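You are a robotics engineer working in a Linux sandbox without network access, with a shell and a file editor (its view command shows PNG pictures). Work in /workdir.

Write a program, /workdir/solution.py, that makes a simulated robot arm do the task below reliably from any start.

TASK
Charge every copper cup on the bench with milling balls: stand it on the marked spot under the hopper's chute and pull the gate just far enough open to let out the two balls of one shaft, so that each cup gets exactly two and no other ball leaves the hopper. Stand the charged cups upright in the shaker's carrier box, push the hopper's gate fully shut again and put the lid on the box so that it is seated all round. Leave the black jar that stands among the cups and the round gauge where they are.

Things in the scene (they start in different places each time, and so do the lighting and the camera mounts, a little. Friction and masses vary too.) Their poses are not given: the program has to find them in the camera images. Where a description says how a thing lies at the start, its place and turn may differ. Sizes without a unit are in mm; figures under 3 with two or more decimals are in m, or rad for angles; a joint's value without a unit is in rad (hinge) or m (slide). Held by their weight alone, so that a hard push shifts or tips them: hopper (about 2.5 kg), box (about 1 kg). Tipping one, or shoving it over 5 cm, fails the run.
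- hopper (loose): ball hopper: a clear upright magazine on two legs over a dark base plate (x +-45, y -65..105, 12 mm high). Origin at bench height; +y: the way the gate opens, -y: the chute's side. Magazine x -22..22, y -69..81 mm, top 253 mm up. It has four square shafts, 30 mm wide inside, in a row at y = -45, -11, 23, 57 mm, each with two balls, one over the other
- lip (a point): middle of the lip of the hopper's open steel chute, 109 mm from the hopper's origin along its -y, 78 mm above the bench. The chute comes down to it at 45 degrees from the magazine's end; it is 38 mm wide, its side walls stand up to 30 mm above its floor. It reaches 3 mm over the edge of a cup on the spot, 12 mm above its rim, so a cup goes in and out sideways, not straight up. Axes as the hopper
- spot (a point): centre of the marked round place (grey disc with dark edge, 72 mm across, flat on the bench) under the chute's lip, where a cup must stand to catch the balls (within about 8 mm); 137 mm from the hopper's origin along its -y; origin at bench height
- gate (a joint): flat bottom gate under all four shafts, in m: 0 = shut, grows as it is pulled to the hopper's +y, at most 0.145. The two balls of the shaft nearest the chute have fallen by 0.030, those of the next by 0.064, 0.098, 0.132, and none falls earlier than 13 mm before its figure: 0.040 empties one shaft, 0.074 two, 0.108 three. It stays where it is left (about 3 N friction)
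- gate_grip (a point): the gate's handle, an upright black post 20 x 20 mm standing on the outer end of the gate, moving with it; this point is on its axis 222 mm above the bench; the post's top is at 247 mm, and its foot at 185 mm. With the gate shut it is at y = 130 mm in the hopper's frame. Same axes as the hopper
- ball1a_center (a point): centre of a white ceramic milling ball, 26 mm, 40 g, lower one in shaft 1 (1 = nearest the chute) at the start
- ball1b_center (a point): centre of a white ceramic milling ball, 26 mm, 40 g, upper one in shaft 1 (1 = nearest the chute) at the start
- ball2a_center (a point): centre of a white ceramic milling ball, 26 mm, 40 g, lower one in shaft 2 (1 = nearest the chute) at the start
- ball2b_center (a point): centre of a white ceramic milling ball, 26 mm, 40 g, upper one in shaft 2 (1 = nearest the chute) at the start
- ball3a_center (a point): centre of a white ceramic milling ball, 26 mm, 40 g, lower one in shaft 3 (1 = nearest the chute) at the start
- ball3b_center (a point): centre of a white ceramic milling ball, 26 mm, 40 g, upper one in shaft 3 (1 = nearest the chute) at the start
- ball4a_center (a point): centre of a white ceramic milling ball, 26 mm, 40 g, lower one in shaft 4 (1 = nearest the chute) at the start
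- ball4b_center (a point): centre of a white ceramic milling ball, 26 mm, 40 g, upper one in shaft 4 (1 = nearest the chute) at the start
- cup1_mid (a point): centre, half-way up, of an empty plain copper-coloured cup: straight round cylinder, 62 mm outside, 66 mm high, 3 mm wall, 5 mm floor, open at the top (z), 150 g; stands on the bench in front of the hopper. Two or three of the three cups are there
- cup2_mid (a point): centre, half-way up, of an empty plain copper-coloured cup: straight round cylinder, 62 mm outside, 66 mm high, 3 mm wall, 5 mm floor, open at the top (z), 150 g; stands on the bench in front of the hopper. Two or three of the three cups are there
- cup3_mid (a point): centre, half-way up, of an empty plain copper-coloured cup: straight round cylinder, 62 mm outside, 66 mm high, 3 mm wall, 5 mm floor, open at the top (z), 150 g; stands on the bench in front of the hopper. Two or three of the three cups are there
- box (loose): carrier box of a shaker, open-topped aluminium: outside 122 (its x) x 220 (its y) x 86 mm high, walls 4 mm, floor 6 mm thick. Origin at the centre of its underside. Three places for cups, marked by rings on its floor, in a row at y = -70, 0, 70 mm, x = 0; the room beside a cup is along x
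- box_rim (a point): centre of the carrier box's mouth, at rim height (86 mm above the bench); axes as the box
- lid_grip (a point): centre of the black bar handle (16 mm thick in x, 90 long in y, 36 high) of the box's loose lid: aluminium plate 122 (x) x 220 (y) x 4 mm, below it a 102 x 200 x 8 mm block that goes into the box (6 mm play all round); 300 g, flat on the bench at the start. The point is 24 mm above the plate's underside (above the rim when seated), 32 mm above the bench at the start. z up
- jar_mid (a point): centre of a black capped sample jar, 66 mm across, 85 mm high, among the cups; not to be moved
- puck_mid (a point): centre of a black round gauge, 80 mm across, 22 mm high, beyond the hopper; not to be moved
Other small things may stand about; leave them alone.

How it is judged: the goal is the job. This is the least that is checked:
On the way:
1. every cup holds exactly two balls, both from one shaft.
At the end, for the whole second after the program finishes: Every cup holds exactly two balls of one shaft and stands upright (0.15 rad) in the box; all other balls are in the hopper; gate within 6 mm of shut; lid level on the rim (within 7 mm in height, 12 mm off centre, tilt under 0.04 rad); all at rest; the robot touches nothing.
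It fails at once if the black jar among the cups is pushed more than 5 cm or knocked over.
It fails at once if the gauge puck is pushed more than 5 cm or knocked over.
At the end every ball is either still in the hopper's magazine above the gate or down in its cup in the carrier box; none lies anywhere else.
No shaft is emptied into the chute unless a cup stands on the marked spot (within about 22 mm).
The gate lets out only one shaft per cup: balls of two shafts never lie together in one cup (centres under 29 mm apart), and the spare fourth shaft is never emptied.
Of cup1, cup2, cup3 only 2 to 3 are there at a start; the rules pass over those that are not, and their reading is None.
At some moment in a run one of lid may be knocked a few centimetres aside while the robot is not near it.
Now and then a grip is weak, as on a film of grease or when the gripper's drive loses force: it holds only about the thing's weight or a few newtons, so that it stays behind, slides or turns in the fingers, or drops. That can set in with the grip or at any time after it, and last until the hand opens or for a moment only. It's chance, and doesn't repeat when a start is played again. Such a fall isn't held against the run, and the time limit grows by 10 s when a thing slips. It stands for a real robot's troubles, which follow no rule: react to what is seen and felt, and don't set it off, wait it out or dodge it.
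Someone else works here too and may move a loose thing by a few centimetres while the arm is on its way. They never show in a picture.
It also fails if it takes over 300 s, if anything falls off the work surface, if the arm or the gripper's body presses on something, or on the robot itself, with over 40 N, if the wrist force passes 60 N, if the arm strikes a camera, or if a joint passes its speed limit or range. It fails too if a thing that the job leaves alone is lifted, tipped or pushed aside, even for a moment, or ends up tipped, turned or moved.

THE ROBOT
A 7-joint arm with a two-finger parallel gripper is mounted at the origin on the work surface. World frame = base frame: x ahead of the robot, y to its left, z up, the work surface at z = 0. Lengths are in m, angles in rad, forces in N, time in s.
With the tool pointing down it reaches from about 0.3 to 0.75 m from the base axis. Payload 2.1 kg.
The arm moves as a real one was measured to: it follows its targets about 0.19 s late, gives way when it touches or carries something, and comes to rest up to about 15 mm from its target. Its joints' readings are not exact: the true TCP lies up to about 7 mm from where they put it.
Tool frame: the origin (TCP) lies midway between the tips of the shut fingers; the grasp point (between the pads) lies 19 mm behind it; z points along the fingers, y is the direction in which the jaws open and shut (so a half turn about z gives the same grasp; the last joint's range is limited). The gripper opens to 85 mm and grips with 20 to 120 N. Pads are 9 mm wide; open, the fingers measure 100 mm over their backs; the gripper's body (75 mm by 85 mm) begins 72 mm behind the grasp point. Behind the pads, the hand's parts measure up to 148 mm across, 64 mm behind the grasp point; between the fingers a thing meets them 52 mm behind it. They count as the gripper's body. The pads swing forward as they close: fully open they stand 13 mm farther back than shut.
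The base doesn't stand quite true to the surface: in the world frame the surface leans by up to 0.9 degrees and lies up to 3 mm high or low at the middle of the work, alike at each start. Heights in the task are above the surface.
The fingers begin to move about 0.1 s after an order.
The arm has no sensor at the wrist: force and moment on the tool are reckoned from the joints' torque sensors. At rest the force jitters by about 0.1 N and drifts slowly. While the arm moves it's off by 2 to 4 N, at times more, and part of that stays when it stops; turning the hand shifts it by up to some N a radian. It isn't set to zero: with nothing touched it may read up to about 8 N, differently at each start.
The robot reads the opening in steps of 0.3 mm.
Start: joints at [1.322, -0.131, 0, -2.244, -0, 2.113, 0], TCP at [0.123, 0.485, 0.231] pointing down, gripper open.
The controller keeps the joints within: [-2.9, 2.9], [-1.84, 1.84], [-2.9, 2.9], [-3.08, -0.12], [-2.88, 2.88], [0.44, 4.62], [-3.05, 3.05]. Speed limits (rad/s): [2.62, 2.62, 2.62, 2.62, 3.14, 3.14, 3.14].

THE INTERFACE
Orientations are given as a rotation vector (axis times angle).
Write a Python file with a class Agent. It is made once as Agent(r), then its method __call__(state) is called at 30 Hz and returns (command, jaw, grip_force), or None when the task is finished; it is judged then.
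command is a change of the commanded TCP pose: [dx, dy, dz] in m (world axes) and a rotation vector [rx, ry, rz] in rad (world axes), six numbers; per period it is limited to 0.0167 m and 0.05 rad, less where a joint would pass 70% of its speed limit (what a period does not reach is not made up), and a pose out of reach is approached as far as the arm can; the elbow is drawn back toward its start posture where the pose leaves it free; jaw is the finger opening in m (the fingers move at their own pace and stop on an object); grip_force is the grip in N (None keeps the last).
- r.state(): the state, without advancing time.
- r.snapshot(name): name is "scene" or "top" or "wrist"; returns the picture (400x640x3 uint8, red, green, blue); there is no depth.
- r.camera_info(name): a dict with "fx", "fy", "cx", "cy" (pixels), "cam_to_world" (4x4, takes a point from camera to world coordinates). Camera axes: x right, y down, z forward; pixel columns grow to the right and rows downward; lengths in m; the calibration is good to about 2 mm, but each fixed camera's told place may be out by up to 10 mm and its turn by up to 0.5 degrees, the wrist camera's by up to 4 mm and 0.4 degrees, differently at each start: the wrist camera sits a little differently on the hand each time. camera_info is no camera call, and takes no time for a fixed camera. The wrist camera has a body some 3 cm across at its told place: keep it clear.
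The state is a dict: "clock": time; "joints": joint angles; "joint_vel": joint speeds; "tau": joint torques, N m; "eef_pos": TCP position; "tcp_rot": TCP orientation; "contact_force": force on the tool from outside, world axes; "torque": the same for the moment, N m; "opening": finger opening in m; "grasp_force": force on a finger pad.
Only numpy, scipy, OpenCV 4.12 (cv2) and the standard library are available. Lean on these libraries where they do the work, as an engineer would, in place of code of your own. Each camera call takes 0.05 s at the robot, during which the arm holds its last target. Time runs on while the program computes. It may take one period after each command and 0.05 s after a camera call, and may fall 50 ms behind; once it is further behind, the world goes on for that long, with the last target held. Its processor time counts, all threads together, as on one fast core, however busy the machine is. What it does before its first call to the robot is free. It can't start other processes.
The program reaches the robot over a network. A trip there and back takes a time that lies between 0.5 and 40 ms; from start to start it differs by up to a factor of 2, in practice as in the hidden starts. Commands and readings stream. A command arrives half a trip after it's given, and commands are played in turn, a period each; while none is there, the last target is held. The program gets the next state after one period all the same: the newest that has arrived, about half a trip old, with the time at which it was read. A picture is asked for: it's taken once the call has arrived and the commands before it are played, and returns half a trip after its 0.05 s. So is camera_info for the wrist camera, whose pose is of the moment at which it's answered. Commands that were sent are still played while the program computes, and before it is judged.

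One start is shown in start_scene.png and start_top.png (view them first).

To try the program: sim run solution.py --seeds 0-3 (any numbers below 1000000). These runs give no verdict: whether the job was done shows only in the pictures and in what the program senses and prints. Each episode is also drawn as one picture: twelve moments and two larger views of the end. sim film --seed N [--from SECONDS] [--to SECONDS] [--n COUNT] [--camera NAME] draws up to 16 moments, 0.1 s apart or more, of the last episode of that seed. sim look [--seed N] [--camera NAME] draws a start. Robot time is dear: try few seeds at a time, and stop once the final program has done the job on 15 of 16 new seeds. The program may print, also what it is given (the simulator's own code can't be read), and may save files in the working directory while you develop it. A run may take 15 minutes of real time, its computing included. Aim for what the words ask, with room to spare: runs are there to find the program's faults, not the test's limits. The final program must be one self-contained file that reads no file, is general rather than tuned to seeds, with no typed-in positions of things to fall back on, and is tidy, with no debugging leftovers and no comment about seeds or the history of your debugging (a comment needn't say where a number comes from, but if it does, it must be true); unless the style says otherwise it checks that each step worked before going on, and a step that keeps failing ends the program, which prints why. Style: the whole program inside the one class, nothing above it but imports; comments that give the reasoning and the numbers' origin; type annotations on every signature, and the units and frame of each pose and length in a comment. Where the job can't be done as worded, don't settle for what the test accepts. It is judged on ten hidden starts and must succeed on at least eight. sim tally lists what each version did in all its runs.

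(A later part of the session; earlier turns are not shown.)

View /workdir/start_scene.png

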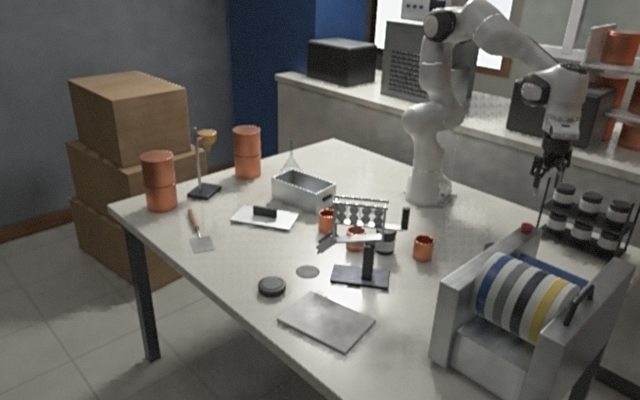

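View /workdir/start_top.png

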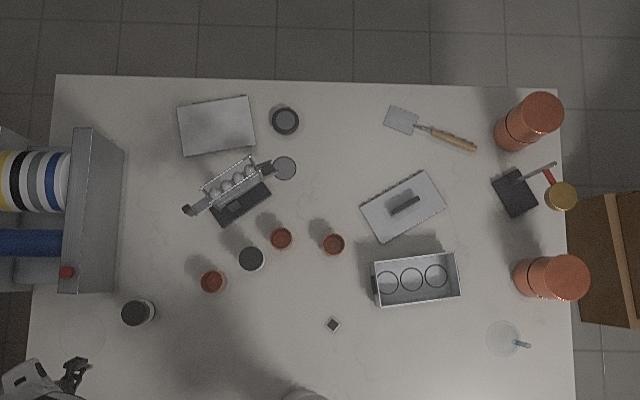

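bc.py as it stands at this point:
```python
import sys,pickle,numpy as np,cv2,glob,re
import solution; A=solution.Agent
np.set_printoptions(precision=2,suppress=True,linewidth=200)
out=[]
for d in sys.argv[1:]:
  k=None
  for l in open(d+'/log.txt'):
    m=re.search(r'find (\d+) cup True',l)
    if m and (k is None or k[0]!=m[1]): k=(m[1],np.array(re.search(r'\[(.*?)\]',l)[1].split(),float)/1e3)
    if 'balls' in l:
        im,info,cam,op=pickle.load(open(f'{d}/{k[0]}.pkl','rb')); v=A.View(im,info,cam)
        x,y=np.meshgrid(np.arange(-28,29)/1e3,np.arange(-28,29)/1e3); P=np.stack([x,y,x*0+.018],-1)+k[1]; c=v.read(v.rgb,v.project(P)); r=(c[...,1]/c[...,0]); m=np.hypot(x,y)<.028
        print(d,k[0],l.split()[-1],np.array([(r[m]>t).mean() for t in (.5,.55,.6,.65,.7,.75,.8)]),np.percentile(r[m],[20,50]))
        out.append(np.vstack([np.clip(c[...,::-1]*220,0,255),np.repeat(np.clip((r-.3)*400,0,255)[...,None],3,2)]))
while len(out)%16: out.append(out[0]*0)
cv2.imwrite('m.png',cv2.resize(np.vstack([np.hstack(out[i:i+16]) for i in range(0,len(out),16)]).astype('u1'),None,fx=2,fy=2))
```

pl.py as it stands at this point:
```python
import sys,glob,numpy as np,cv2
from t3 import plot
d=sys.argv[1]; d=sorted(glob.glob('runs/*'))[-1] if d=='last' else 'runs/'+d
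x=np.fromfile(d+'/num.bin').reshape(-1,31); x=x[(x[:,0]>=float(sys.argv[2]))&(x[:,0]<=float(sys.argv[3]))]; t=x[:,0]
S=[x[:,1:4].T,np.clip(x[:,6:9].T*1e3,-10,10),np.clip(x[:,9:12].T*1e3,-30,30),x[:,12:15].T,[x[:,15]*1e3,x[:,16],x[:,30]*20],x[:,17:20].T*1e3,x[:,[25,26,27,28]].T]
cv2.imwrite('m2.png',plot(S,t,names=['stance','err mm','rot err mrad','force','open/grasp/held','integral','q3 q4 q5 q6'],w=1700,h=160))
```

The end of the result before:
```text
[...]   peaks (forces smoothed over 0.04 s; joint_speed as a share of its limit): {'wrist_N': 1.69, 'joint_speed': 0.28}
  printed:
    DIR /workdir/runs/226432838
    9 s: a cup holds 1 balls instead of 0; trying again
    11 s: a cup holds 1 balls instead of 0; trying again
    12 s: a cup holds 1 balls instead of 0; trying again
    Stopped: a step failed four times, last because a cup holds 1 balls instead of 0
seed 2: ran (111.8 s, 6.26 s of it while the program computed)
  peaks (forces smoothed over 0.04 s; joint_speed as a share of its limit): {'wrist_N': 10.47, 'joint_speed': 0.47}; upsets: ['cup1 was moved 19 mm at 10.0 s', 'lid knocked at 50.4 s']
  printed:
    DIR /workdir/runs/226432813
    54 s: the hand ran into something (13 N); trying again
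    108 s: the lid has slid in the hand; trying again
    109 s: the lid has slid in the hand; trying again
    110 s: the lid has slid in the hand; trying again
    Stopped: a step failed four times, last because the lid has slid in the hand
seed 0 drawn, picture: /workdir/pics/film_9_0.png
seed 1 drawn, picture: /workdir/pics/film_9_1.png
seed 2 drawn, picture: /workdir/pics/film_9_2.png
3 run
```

```bash
cd /workdir; python3 bc.py runs/2264*; cp m.png m3.png; grep -v False runs/226432711/log.txt | tail -n +18 | cut -c1-170; echo; grep -v False runs/226432813/log.txt | awk '$1>44 && $1<62 || $1>98'| cut -c1-170; python3 pl.py 226432711 112 138
```

View /workdir/m3.png

View /workdir/m2.png

View /workdir/pics/film_9_0.png

```text
runs/226432711 8 0 [0.38 0.06 0.   0.   0.   0.   0.  ] [0.39 0.48]
runs/226432711 16 2 [0.57 0.51 0.48 0.46 0.43 0.38 0.3 ] [0.38 0.56]
runs/226432711 19 2 [0.62 0.51 0.45 0.41 0.32 0.26 0.18] [0.4  0.56]
runs/226432711 21 0 [0.54 0.17 0.   0.   0.   0.   0.  ] [0.43 0.51]
runs/226432711 29 2 [0.62 0.52 0.49 0.46 0.41 0.35 0.29] [0.43 0.58]
runs/226432711 32 2 [0.56 0.5  0.47 0.45 0.39 0.34 0.28] [0.38 0.55]
runs/226432813 5 0 [0.5  0.21 0.04 0.01 0.   0.   0.  ] [0.45 0.5 ]
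runs/226432813 13 2 [0.62 0.54 0.5  0.46 0.39 0.31 0.23] [0.42 0.6 ]
runs/226432813 16 2 [0.58 0.51 0.48 0.45 0.39 0.29 0.23] [0.39 0.57]
runs/226432813 17 0 [0.52 0.16 0.01 0.   0.   0.   0.  ] [0.45 0.5 ]
runs/226432813 24 2 [0.64 0.55 0.5  0.47 0.43 0.36 0.3 ] [0.43 0.6 ]
runs/226432813 27 2 [0.59 0.52 0.49 0.45 0.4  0.34 0.28] [0.39 0.58]
runs/226432838 4 1 [1.   1.   0.79 0.31 0.02 0.   0.  ] [0.6  0.63]
runs/226432838 5 1 [1.   1.   0.79 0.27 0.02 0.   0.  ] [0.6  0.63]
runs/226432838 6 1 [1.   0.98 0.75 0.25 0.01 0.   0.  ] [0.59 0.63]
runs/226432838 7 1 [1.   0.99 0.79 0.28 0.02 0.   0.  ] [0.6  0.63]
8.2   find 4 lid True [ 591.9 -183.3   -0.9] d [ 4.  13.1 -1.3] yaw -25.3 g 0.0 sup [0.1, 0.59]
9.0 VIEW 5 [ 0.592 -0.183  0.098  1.13   0.   ]
9.0   find 5 lid True [ 591.4 -182.6   -4. ] d [-0.6  0.7 -3.1] yaw -25.1 g 0.0 sup [0.8, 0.65]
10.6 close [ 0.591 -0.183  0.02   1.132  0.   ] [-1.3  1.   0.8]
11.2 closed 0.013923000000000001 47.63863615295577
12.5 VIEW 6 [ 0.563 -0.173  0.04   1.132  0.   ]
12.5   hold [  4.   -0.3 -14.2] sup 0.85 tilt [0.008 0.007]
12.5 PUT [ 0.539 -0.244  0.026  1.132  0.   ] 0.05 [[0.0, 0.0, 0.075]] [[0.0, 0.0, 0.02]] 0.016
16.1 touch -5.9 xyerr [ 0.5 -0.2]
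17.4 VIEW 7 [ 0.539 -0.244  0.095  1.132  0.   ]
17.4   find 7 lid True [ 537.8 -244.3   -3.4] d [-2.5 -3.8  2.5] yaw -25.3 g 0.0 sup [0.61, 0.65]
17.4 STEP fetch
22.3 VIEW 8 [ 4.380e-01  1.000e-03  1.060e-01 -1.362e+00  2.600e-01]
22.3   find 8 cup True [435.3  23.6  -2.1] d [-0.3 10.  -2.5] yaw 0.1 g 0.0 sup [0.04, 1.0]
22.3   balls 0
24.2 close [ 0.434  0.029  0.031 -1.362  0.26 ] [1.3 0.1 0.7]
24.6 closed 0.060879 51.13294848968508
25.6 VIEW 9 [ 0.434  0.029  0.051 -1.362  0.26 ]
25.6   hold [ -0.8   0.1 -20.3] sup 0.82 tilt [0.005 0.003]
28.9 VIEW 10 [ 0.649 -0.149  0.146 -1.362  0.26 ]
28.9   hold [ -0.7   0.1 -20. ] sup 0.83 tilt [0.003 0.003]
28.9   find 10 hopper True [604.1  60.5  -1.2] d [-2.9 11.4 -2.4] yaw 11.8 g 2.2 sup [0.0, 1.0]
28.9 PUT [ 0.631 -0.069  0.034 -1.365  0.26 ] 0.085 [[0.004, -0.019, 0.072]] [[0.0, 0.0, 0.004], [0.006, -0.029, 0.004], [0.006, -0.029, 0.02]] 0.0152
32.8 touch -2.4 xyerr [0.3 0.5]
34.1 VIEW 11 [ 0.635 -0.088  0.104 -1.365  0.26 ]
34.1   find 11 cup True [628.7 -74.   -3.7] d [-3.6 -0.6 -0.1] yaw 0.0 g 0.0 sup [1.0, 1.0]
34.1   find 11 hopper True [6.023e+02 6.130e+01 1.000e-01] d [-1.8  0.8  1.4] yaw 12.0 g 2.2 sup [0.82, 0.5]
34.1 STEP charge
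38.0 VIEW 12 [0.575 0.191 0.284 0.21  0.   ]
38.0   find 12 hopper True [6.061e+02 5.450e+01 5.000e-01] d [ 3.8 -6.8  0.3] yaw 11.5 g 2.7 sup [0.3, 0.66]
38.0   gate 2.8 [0.0, 0.0, 0.06, 0.05, 0.08, 0.55, 0.13, 0.0, 0.03, 0.01, 0.0]
39.4 close [0.579 0.185 0.217 0.201 0.   ] [-0.8 -0.7 -0.1]
39.9 closed 0.019383 22.873165905475616
39.9 VIEW 13 [0.579 0.185 0.217 0.201 0.   ]
39.9   find 13 cup True [629.1 -85.3   0. ] d [  0.4 -11.2   3.7] yaw 0.0 g 0.0 sup [0.17, 0.71]
39.9   find 13 hopper True [6.033e+02 5.150e+01 1.000e-01] d [-2.5 -2.9 -0.4] yaw 12.8 g 2.3 sup [0.63, 0.73]
42.7 VIEW 14 [0.571 0.224 0.285 0.201 0.   ]
42.7   find 14 hopper True [ 6.044e+02  5.340e+01 -1.000e-01] d [-1.4 -1.  -0.6] yaw 11.7 g 42.3 sup [0.8, 0.83]
42.7   gate 41.5 [0.0, 0.0, 0.11, 0.05, 0.05, 0.63, 0.16, 0.0, 0.01, 0.01, 0.0]
42.7 STEP stow
46.6 VIEW 15 [ 0.633 -0.096  0.098 -1.367  0.44 ]
46.6   find 15 cup True [636.1 -92.9  -3.2] d [  7.4 -18.9   0.6] yaw 0.0 g 0.0 sup [0.01, 1.0]
46.6   find 15 hopper True [ 6.061e+02  5.880e+01 -3.000e-01] d [ 1.8  5.5 -0.2] yaw 12.3 g 41.5 sup [0.95, 0.95]
48.2 VIEW 16 [ 0.639 -0.106  0.102 -1.357  0.26 ]
48.2   find 16 cup True [634.3 -94.   -2.7] d [-1.8 -1.   0.4] yaw 0.1 g 0.0 sup [1.0, 1.0]
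48.2   find 16 hopper True [ 6.04e+02  5.79e+01 -5.00e-01] d [-2.1 -0.9 -0.3] yaw 12.4 g 41.5 sup [1.0, 1.0]
48.2   balls 2
50.1 close [ 0.633 -0.088  0.03  -1.355  0.26 ] [ 0.8  0.6 -0. ]
50.5 closed 0.059241 51.5410609579294
51.6 VIEW 17 [ 0.633 -0.088  0.05  -1.355  0.26 ]
51.6   hold [ -3.1   0.4 -20.4] sup 0.98 tilt [0.002 0.005]
55.1 VIEW 18 [ 0.35  -0.357  0.145 -1.596  0.26 ]
55.1   hold [ -3.2   0.2 -20.6] sup 1.00 tilt [0.    0.014]
55.1   find 18 box True [ 3.523e+02 -3.216e+02  1.000e-01] d [ 1.8 10.3  0.3] yaw -2.0 g 0.0 sup [0.08, 0.58]
58.2 PUT [ 0.35  -0.388  0.04  -1.605  0.26 ] 0.073 [[-0.001, -0.019, 0.072]] [[0.0, 0.0, 0.02]] 0.0028
60.5 touch -7.1 xyerr [ 0.9 -0.1]
61.7 VIEW 19 [ 0.349 -0.408  0.106 -1.605  0.26 ]
61.7   find 19 cup True [ 3.471e+02 -3.896e+02  1.000e-01] d [-3.7  1.5  1.2] yaw -14.4 g 0.0 sup [0.72, 0.74]
61.7   find 19 box True [ 3.516e+02 -3.184e+02  2.000e-01] d [-0.6  3.2  0.1] yaw -1.5 g 0.0 sup [0.58, 0.75]
61.7   balls 2
61.7 STEP fetch
66.1 VIEW 20 [ 0.494  0.301  0.107 -1.617  0.26 ]
66.1   find 20 cup True [487.9 306.9   1.2] d [-6.1 12.   2.4] yaw 0.0 g 0.0 sup [0.0, 1.0]
67.5 VIEW 21 [ 0.491  0.294  0.107 -1.355  0.26 ]
67.5   find 21 cup True [486.4 308.7   1.1] d [-1.5  1.8 -0.1] yaw 0.0 g 0.0 sup [1.0, 1.0]
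67.5   balls 0
69.2 close [ 0.485  0.315  0.034 -1.355  0.26 ] [-0.9 -0.   0.6]
69.6 closed 0.061152000000000005 51.88759869430214
70.6 VIEW 22 [ 0.485  0.315  0.054 -1.355  0.26 ]
70.6   hold [  1.1   0.  -21. ] sup 0.73 tilt [ 0.007 -0.   ]
74.9 VIEW 23 [ 0.647 -0.138  0.144 -1.355  0.26 ]
74.9   hold [  1.1   0.  -20.9] sup 0.76 tilt [ 0.004 -0.002]
74.9   find 23 hopper True [606.1  59.1  -1.3] d [ 2.2  1.2 -0.8] yaw 12.1 g 41.5 sup [0.98, 0.98]
74.9 PUT [ 0.633 -0.069  0.034 -1.36   0.26 ] 0.085 [[0.004, -0.019, 0.072]] [[0.0, 0.0, 0.004], [0.006, -0.029, 0.004], [0.006, -0.029, 0.02]] 0.0132
79.1 touch -1.5 xyerr [0.2 0.6]
80.4 VIEW 24 [ 0.637 -0.087  0.105 -1.36   0.26 ]
80.4   find 24 cup True [631.6 -75.7  -3. ] d [-3.2 -1.3 -0.2] yaw -0.2 g 0.0 sup [1.0, 1.0]
80.4   find 24 hopper True [6.026e+02 6.070e+01 1.000e-01] d [-3.5  1.6  1.4] yaw 12.4 g 41.5 sup [0.95, 0.92]
80.4 STEP charge
84.3 VIEW 25 [0.566 0.228 0.284 0.216 0.   ]
84.3   find 25 hopper True [6.067e+02 5.300e+01 5.000e-01] d [ 4.  -7.6  0.4] yaw 11.8 g 41.9 sup [0.31, 0.73]
84.3   gate 42.1 [0.0, 0.0, 0.08, 0.05, 0.12, 0.57, 0.45, 0.03, 0.03, 0.01, 0.0]
85.7 close [0.571 0.221 0.217 0.207 0.   ] [-0.7 -0.6  0.3]
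86.2 closed 0.019383 22.953994274139404
86.2 VIEW 26 [0.571 0.221 0.217 0.207 0.   ]
86.2   find 26 cup True [632.1 -86.7   0. ] d [  0.4 -11.    3. ] yaw -0.2 g 0.0 sup [0.11, 0.71]
86.2   find 26 hopper True [6.03e+02 5.27e+01 1.00e-01] d [-3.1 -0.2 -0.4] yaw 13.2 g 42.1 sup [0.49, 0.55]
88.8 VIEW 27 [0.564 0.255 0.285 0.207 0.   ]
88.8   find 27 hopper True [604.5  53.5   0. ] d [-1.6  0.6 -0.5] yaw 12.1 g 73.5 sup [0.77, 0.46]
88.8   gate 72.9 [0.0, 0.0, 0.05, 0.05, 0.0, 0.68, 0.16, 0.0, 0.01, 0.01, 0.0]
88.8 STEP stow
92.5 VIEW 28 [ 0.636 -0.097  0.099 -1.36   0.44 ]
92.5   find 28 cup True [ 638.8 -100.4   -2.4] d [  7.1 -24.8   0.5] yaw -0.2 g 0.0 sup [0.01, 1.0]
92.5   find 28 hopper True [605.8  59.7  -1. ] d [ 1.6  6.3 -1. ] yaw 12.7 g 72.9 sup [0.99, 0.99]
94.1 VIEW 29 [ 0.642 -0.113  0.103 -1.349  0.26 ]
94.1   find 29 cup True [ 637.1 -101.2   -2.1] d [-1.7 -0.8  0.4] yaw -0.2 g 0.0 sup [1.0, 1.0]
94.1   balls 2
95.9 close [ 0.636 -0.095  0.031 -1.349  0.26 ] [ 0.6  0.9 -0.4]
96.4 closed 0.058695000000000004 52.95771031730453
97.2 VIEW 30 [ 0.636 -0.095  0.051 -1.349  0.26 ]
97.2   hold [ -3.    0.  -20.8] sup 0.90 tilt [0.003 0.005]
100.2 VIEW 31 [ 0.352 -0.288  0.145 -1.597  0.26 ]
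100.2   hold [ -3.   -0.2 -20.8] sup 0.89 tilt [0.009 0.007]
100.2   find 31 box True [ 354.9 -321.6   -2.5] d [ 3.2 -3.2 -2.6] yaw -2.0 g 0.0 sup [0.46, 0.85]
102.9 PUT [ 0.357 -0.25   0.038 -1.605  0.26 ] 0.073 [[-0.001, -0.019, 0.072]] [[0.0, 0.0, 0.02]] 0.0028
105.1 touch -3.0 xyerr [ 0.3 -0.4]
106.3 VIEW 32 [ 0.356 -0.269  0.107 -1.605  0.26 ]
106.3   find 32 cup True [ 353.1 -252.6    1.3] d [-4.5  1.   0.8] yaw -14.8 g 0.0 sup [1.0, 1.0]
106.3   find 32 box True [ 351.3 -314.2    0.5] d [-3.6  7.4  3. ] yaw -1.7 g 0.0 sup [0.53, 0.6]
106.3   balls 2
106.3 STEP shut_gate
110.6 VIEW 33 [0.561 0.258 0.283 0.222 0.   ]
110.6   find 33 hopper True [605.1  54.1   1.4] d [-0.7 -5.7  2.3] yaw 12.3 g 72.9 sup [0.22, 0.67]
110.6   gate 73.0 [0.0, 0.0, 0.05, 0.03, 0.0, 0.7, 0.13, 0.0, 0.05, 0.01, 0.0]
112.0 close [0.562 0.252 0.217 0.214 0.   ] [-0.5 -0.6 -1.2]
112.5 closed 0.019383 22.57969379425049
115.9 VIEW 34 [0.577 0.18  0.285 0.214 0.   ]
115.9   find 34 hopper True [6.042e+02 5.190e+01 2.000e-01] d [-0.6 -2.1 -1.2] yaw 12.1 g -2.2 sup [0.43, 0.39]
115.9   gate -2.5 [0.0, 0.0, 0.11, 0.03, 0.05, 0.59, 0.19, 0.0, 0.05, 0.0, 0.0]
115.9 STEP finish
119.1 VIEW 35 [ 0.538 -0.244  0.096  1.13   0.   ]
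119.1   find 35 lid True [ 556.8 -289.5   -4. ] d [ 19.  -45.2  -0.6] yaw -24.8 g 0.0 sup [0.01, 0.68]
120.4 VIEW 36 [ 0.557 -0.29   0.095  1.138  0.   ]
120.4   find 36 lid True [ 553.8 -289.7   -1.9] d [-3.  -0.2  2.1] yaw -24.6 g 0.0 sup [0.62, 0.6]
122.0 close [ 0.554 -0.29   0.022  1.141  0.   ] [-1.1  1.4  1. ]
122.5 closed 0.013923000000000001 47.753627455676906
123.2 RECOVER
123.9 STEP finish
125.1 VIEW 37 [ 0.555 -0.29   0.119  1.139  0.   ]
125.1   find 37 lid True [ 569.4 -296.1   -3.9] d [ 14.4  -6.5 -23.6] yaw -24.2 g 0.0 sup [0.52, 0.8]
126.1 VIEW 38 [ 0.569 -0.296  0.095  1.149  0.   ]
126.1   find 38 lid True [ 570.4 -295.1   -3.6] d [1.1 1.  0.3] yaw -24.1 g 0.0 sup [0.8, 0.62]
127.7 close [ 0.57  -0.295  0.02   1.151  0.   ] [-1.4  0.8  0.7]
128.3 closed 0.013923000000000001 47.939784591308126
129.1 VIEW 39 [ 0.57  -0.295  0.04   1.151  0.   ]
129.1   hold [  1.8  -0.2 -12.7] sup 0.68 tilt [0.007 0.004]
130.9 VIEW 40 [ 0.451 -0.319  0.176  1.537  0.   ]
130.9   hold [  1.9  -0.1 -12.9] sup 0.64 tilt [0.011 0.005]
130.9   find 40 box True [ 357.1 -319.8   -1.4] d [ 5.9 -5.5 -1.9] yaw -1.5 g 0.0 sup [0.45, 0.74]
130.9   find 40 cup True [ 356.9 -256.1    4.5] d [ 3.8 -3.5  3.3] yaw -14.8 g 0.0 sup [1.0, 0.93]
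132.8 PUT [ 0.357 -0.322  0.104  1.54   0.   ] 0.05 [[0.0, 0.0, 0.075]] [[0.0, 0.0, 0.02]] 0.016
135.4 touch -5.8 xyerr [ 0.4 -1.1]
136.7 VIEW 41 [ 0.357 -0.322  0.173  1.54   0.   ]
136.7   find 41 lid True [ 353.7 -319.6   71.2] d [-3.6  1.8  0.3] yaw -1.5 g 0.0 sup [0.57, 0.78]
136.7   find 41 box True [ 353.5 -319.4   -2.7] d [-3.6  0.3 -1.4] yaw -1.5 g 0.0 sup [0.4, 0.5]
136.7 STEP None

45.6 PUT [ 0.369 -0.325  0.038 -1.481  0.26 ] 0.073 [[0.002, -0.019, 0.072]] [[0.0, 0.0, 0.02]] 0.0028
47.7 touch -2.2 xyerr [ 0.8 -0.3]
48.9 VIEW 16 [ 0.371 -0.344  0.109 -1.481  0.26 ]
48.9   find 16 cup True [ 367.5 -332.3    2. ] d [-3.6  1.4  1.6] yaw 30.8 g 0.0 sup [0.81, 0.81]
48.9   find 16 box True [ 364.2 -261.4   -4.5] d [ 0.1  3.4 -1. ] yaw 5.7 g 0.0 sup [0.56, 0.8]
48.9   balls 2
48.9 STEP fetch
51.7 VIEW 17 [ 0.486  0.003  0.103 -1.781  0.26 ]
51.7   find 17 cup True [487.1  15.3  -1.9] d [-1.4 -0.9 -0.1] yaw -0.0 g 0.0 sup [1.0, 1.0]
51.7   find 17 hopper True [617.9  39.6  -1.1] d [-2.6 -5.6 -0.8] yaw -11.8 g 40.9 sup [0.54, 0.86]
51.7   balls 0
53.4 close [ 0.488  0.021  0.031 -1.777  0.26 ] [-1.4  0.1 -0.1]
53.9 closed 0.05978700000000001 53.50093133168457
54.0 RECOVER
54.0 STEP fetch
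56.2 VIEW 18 [ 0.577 -0.158  0.142 -1.777  0.26 ]
56.2   hold [ -2.   -0.4 -20.5] sup 0.79 tilt [0.005 0.004]
56.2   find 18 hopper True [620.6  39.4  -1.2] d [ 2.6 -0.3 -0.2] yaw -12.6 g 40.9 sup [1.0, 1.0]
56.2   find 18 lid True [ 720.5 -210.     4.6] d [ 27.7 -23.1   4.6] yaw -14.5 g 0.0 sup [0.06, 0.45]
56.2 PUT [ 0.591 -0.091  0.033 -1.79   0.26 ] 0.085 [[-0.004, -0.019, 0.072]] [[0.0, 0.0, 0.004], [-0.007, -0.029, 0.004], [-0.007, -0.029, 0.02]] 0.016
60.2 touch -2.5 xyerr [1.1 0.5]
61.5 VIEW 19 [ 0.587 -0.11   0.103 -1.79   0.26 ]
61.5   find 19 cup True [588.8 -94.6  -3.6] d [-2.8 -0.7  0. ] yaw -1.0 g 0.0 sup [1.0, 1.0]
61.5   find 19 hopper True [6.189e+02 4.030e+01 1.000e-01] d [-1.6  0.9  1.4] yaw -12.4 g 40.9 sup [0.73, 0.53]
61.5 STEP charge
98.6 VIEW 29 [ 0.646  0.16   0.283 -0.233  0.   ]
98.6   find 29 hopper True [ 6.152e+02  3.570e+01 -5.000e-01] d [-1.4 -1.4  0.8] yaw -13.0 g -3.9 sup [0.52, 0.38]
98.6   gate -3.9 [0.0, 0.0, 0.0, 0.03, 0.03, 0.63, 0.29, 0.03, 0.01, 0.01, 0.0]
98.6 STEP finish
102.2 VIEW 30 [ 0.721 -0.21   0.104  1.318  0.   ]
102.2   find 30 lid True [ 730.3 -207.7    1.3] d [ 9.8  2.3 -3.4] yaw -15.1 g 0.0 sup [0.22, 0.63]
104.1 close [ 0.73  -0.208  0.025  1.308  0.   ] [-0.6  0.2 -0.3]
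104.7 closed 0.013923000000000001 47.50836593910208
105.5 VIEW 31 [ 0.73  -0.208  0.045  1.308  0.   ]
105.5   hold [  1.8  -0.4 -10.2] sup 0.72 tilt [ 0.007 -0.001]
108.4 VIEW 32 [ 0.465 -0.258  0.175  1.659  0.   ]
108.4   hold [ 0.1 -1.4  1.8] sup 0.56 tilt [-0.013 -0.   ]
108.4 RECOVER
108.4 STEP finish
109.2 VIEW 33 [ 0.466 -0.256  0.187  1.655  0.   ]
109.2   hold [ 0.  -1.5  1.9] sup 0.57 tilt [-0.021 -0.001]
109.2 RECOVER
109.2 STEP finish
109.7 VIEW 34 [ 0.466 -0.256  0.187  1.653  0.   ]
109.7   hold [-1.  -2.   7.6] sup 0.61 tilt [-0.037 -0.002]
109.7 RECOVER
109.7 STEP finish
110.4 VIEW 35 [ 0.467 -0.255  0.193  1.654  0.   ]
110.4   hold [-1.1 -2.1  8.1] sup 0.57 tilt [-0.043 -0.001]
```

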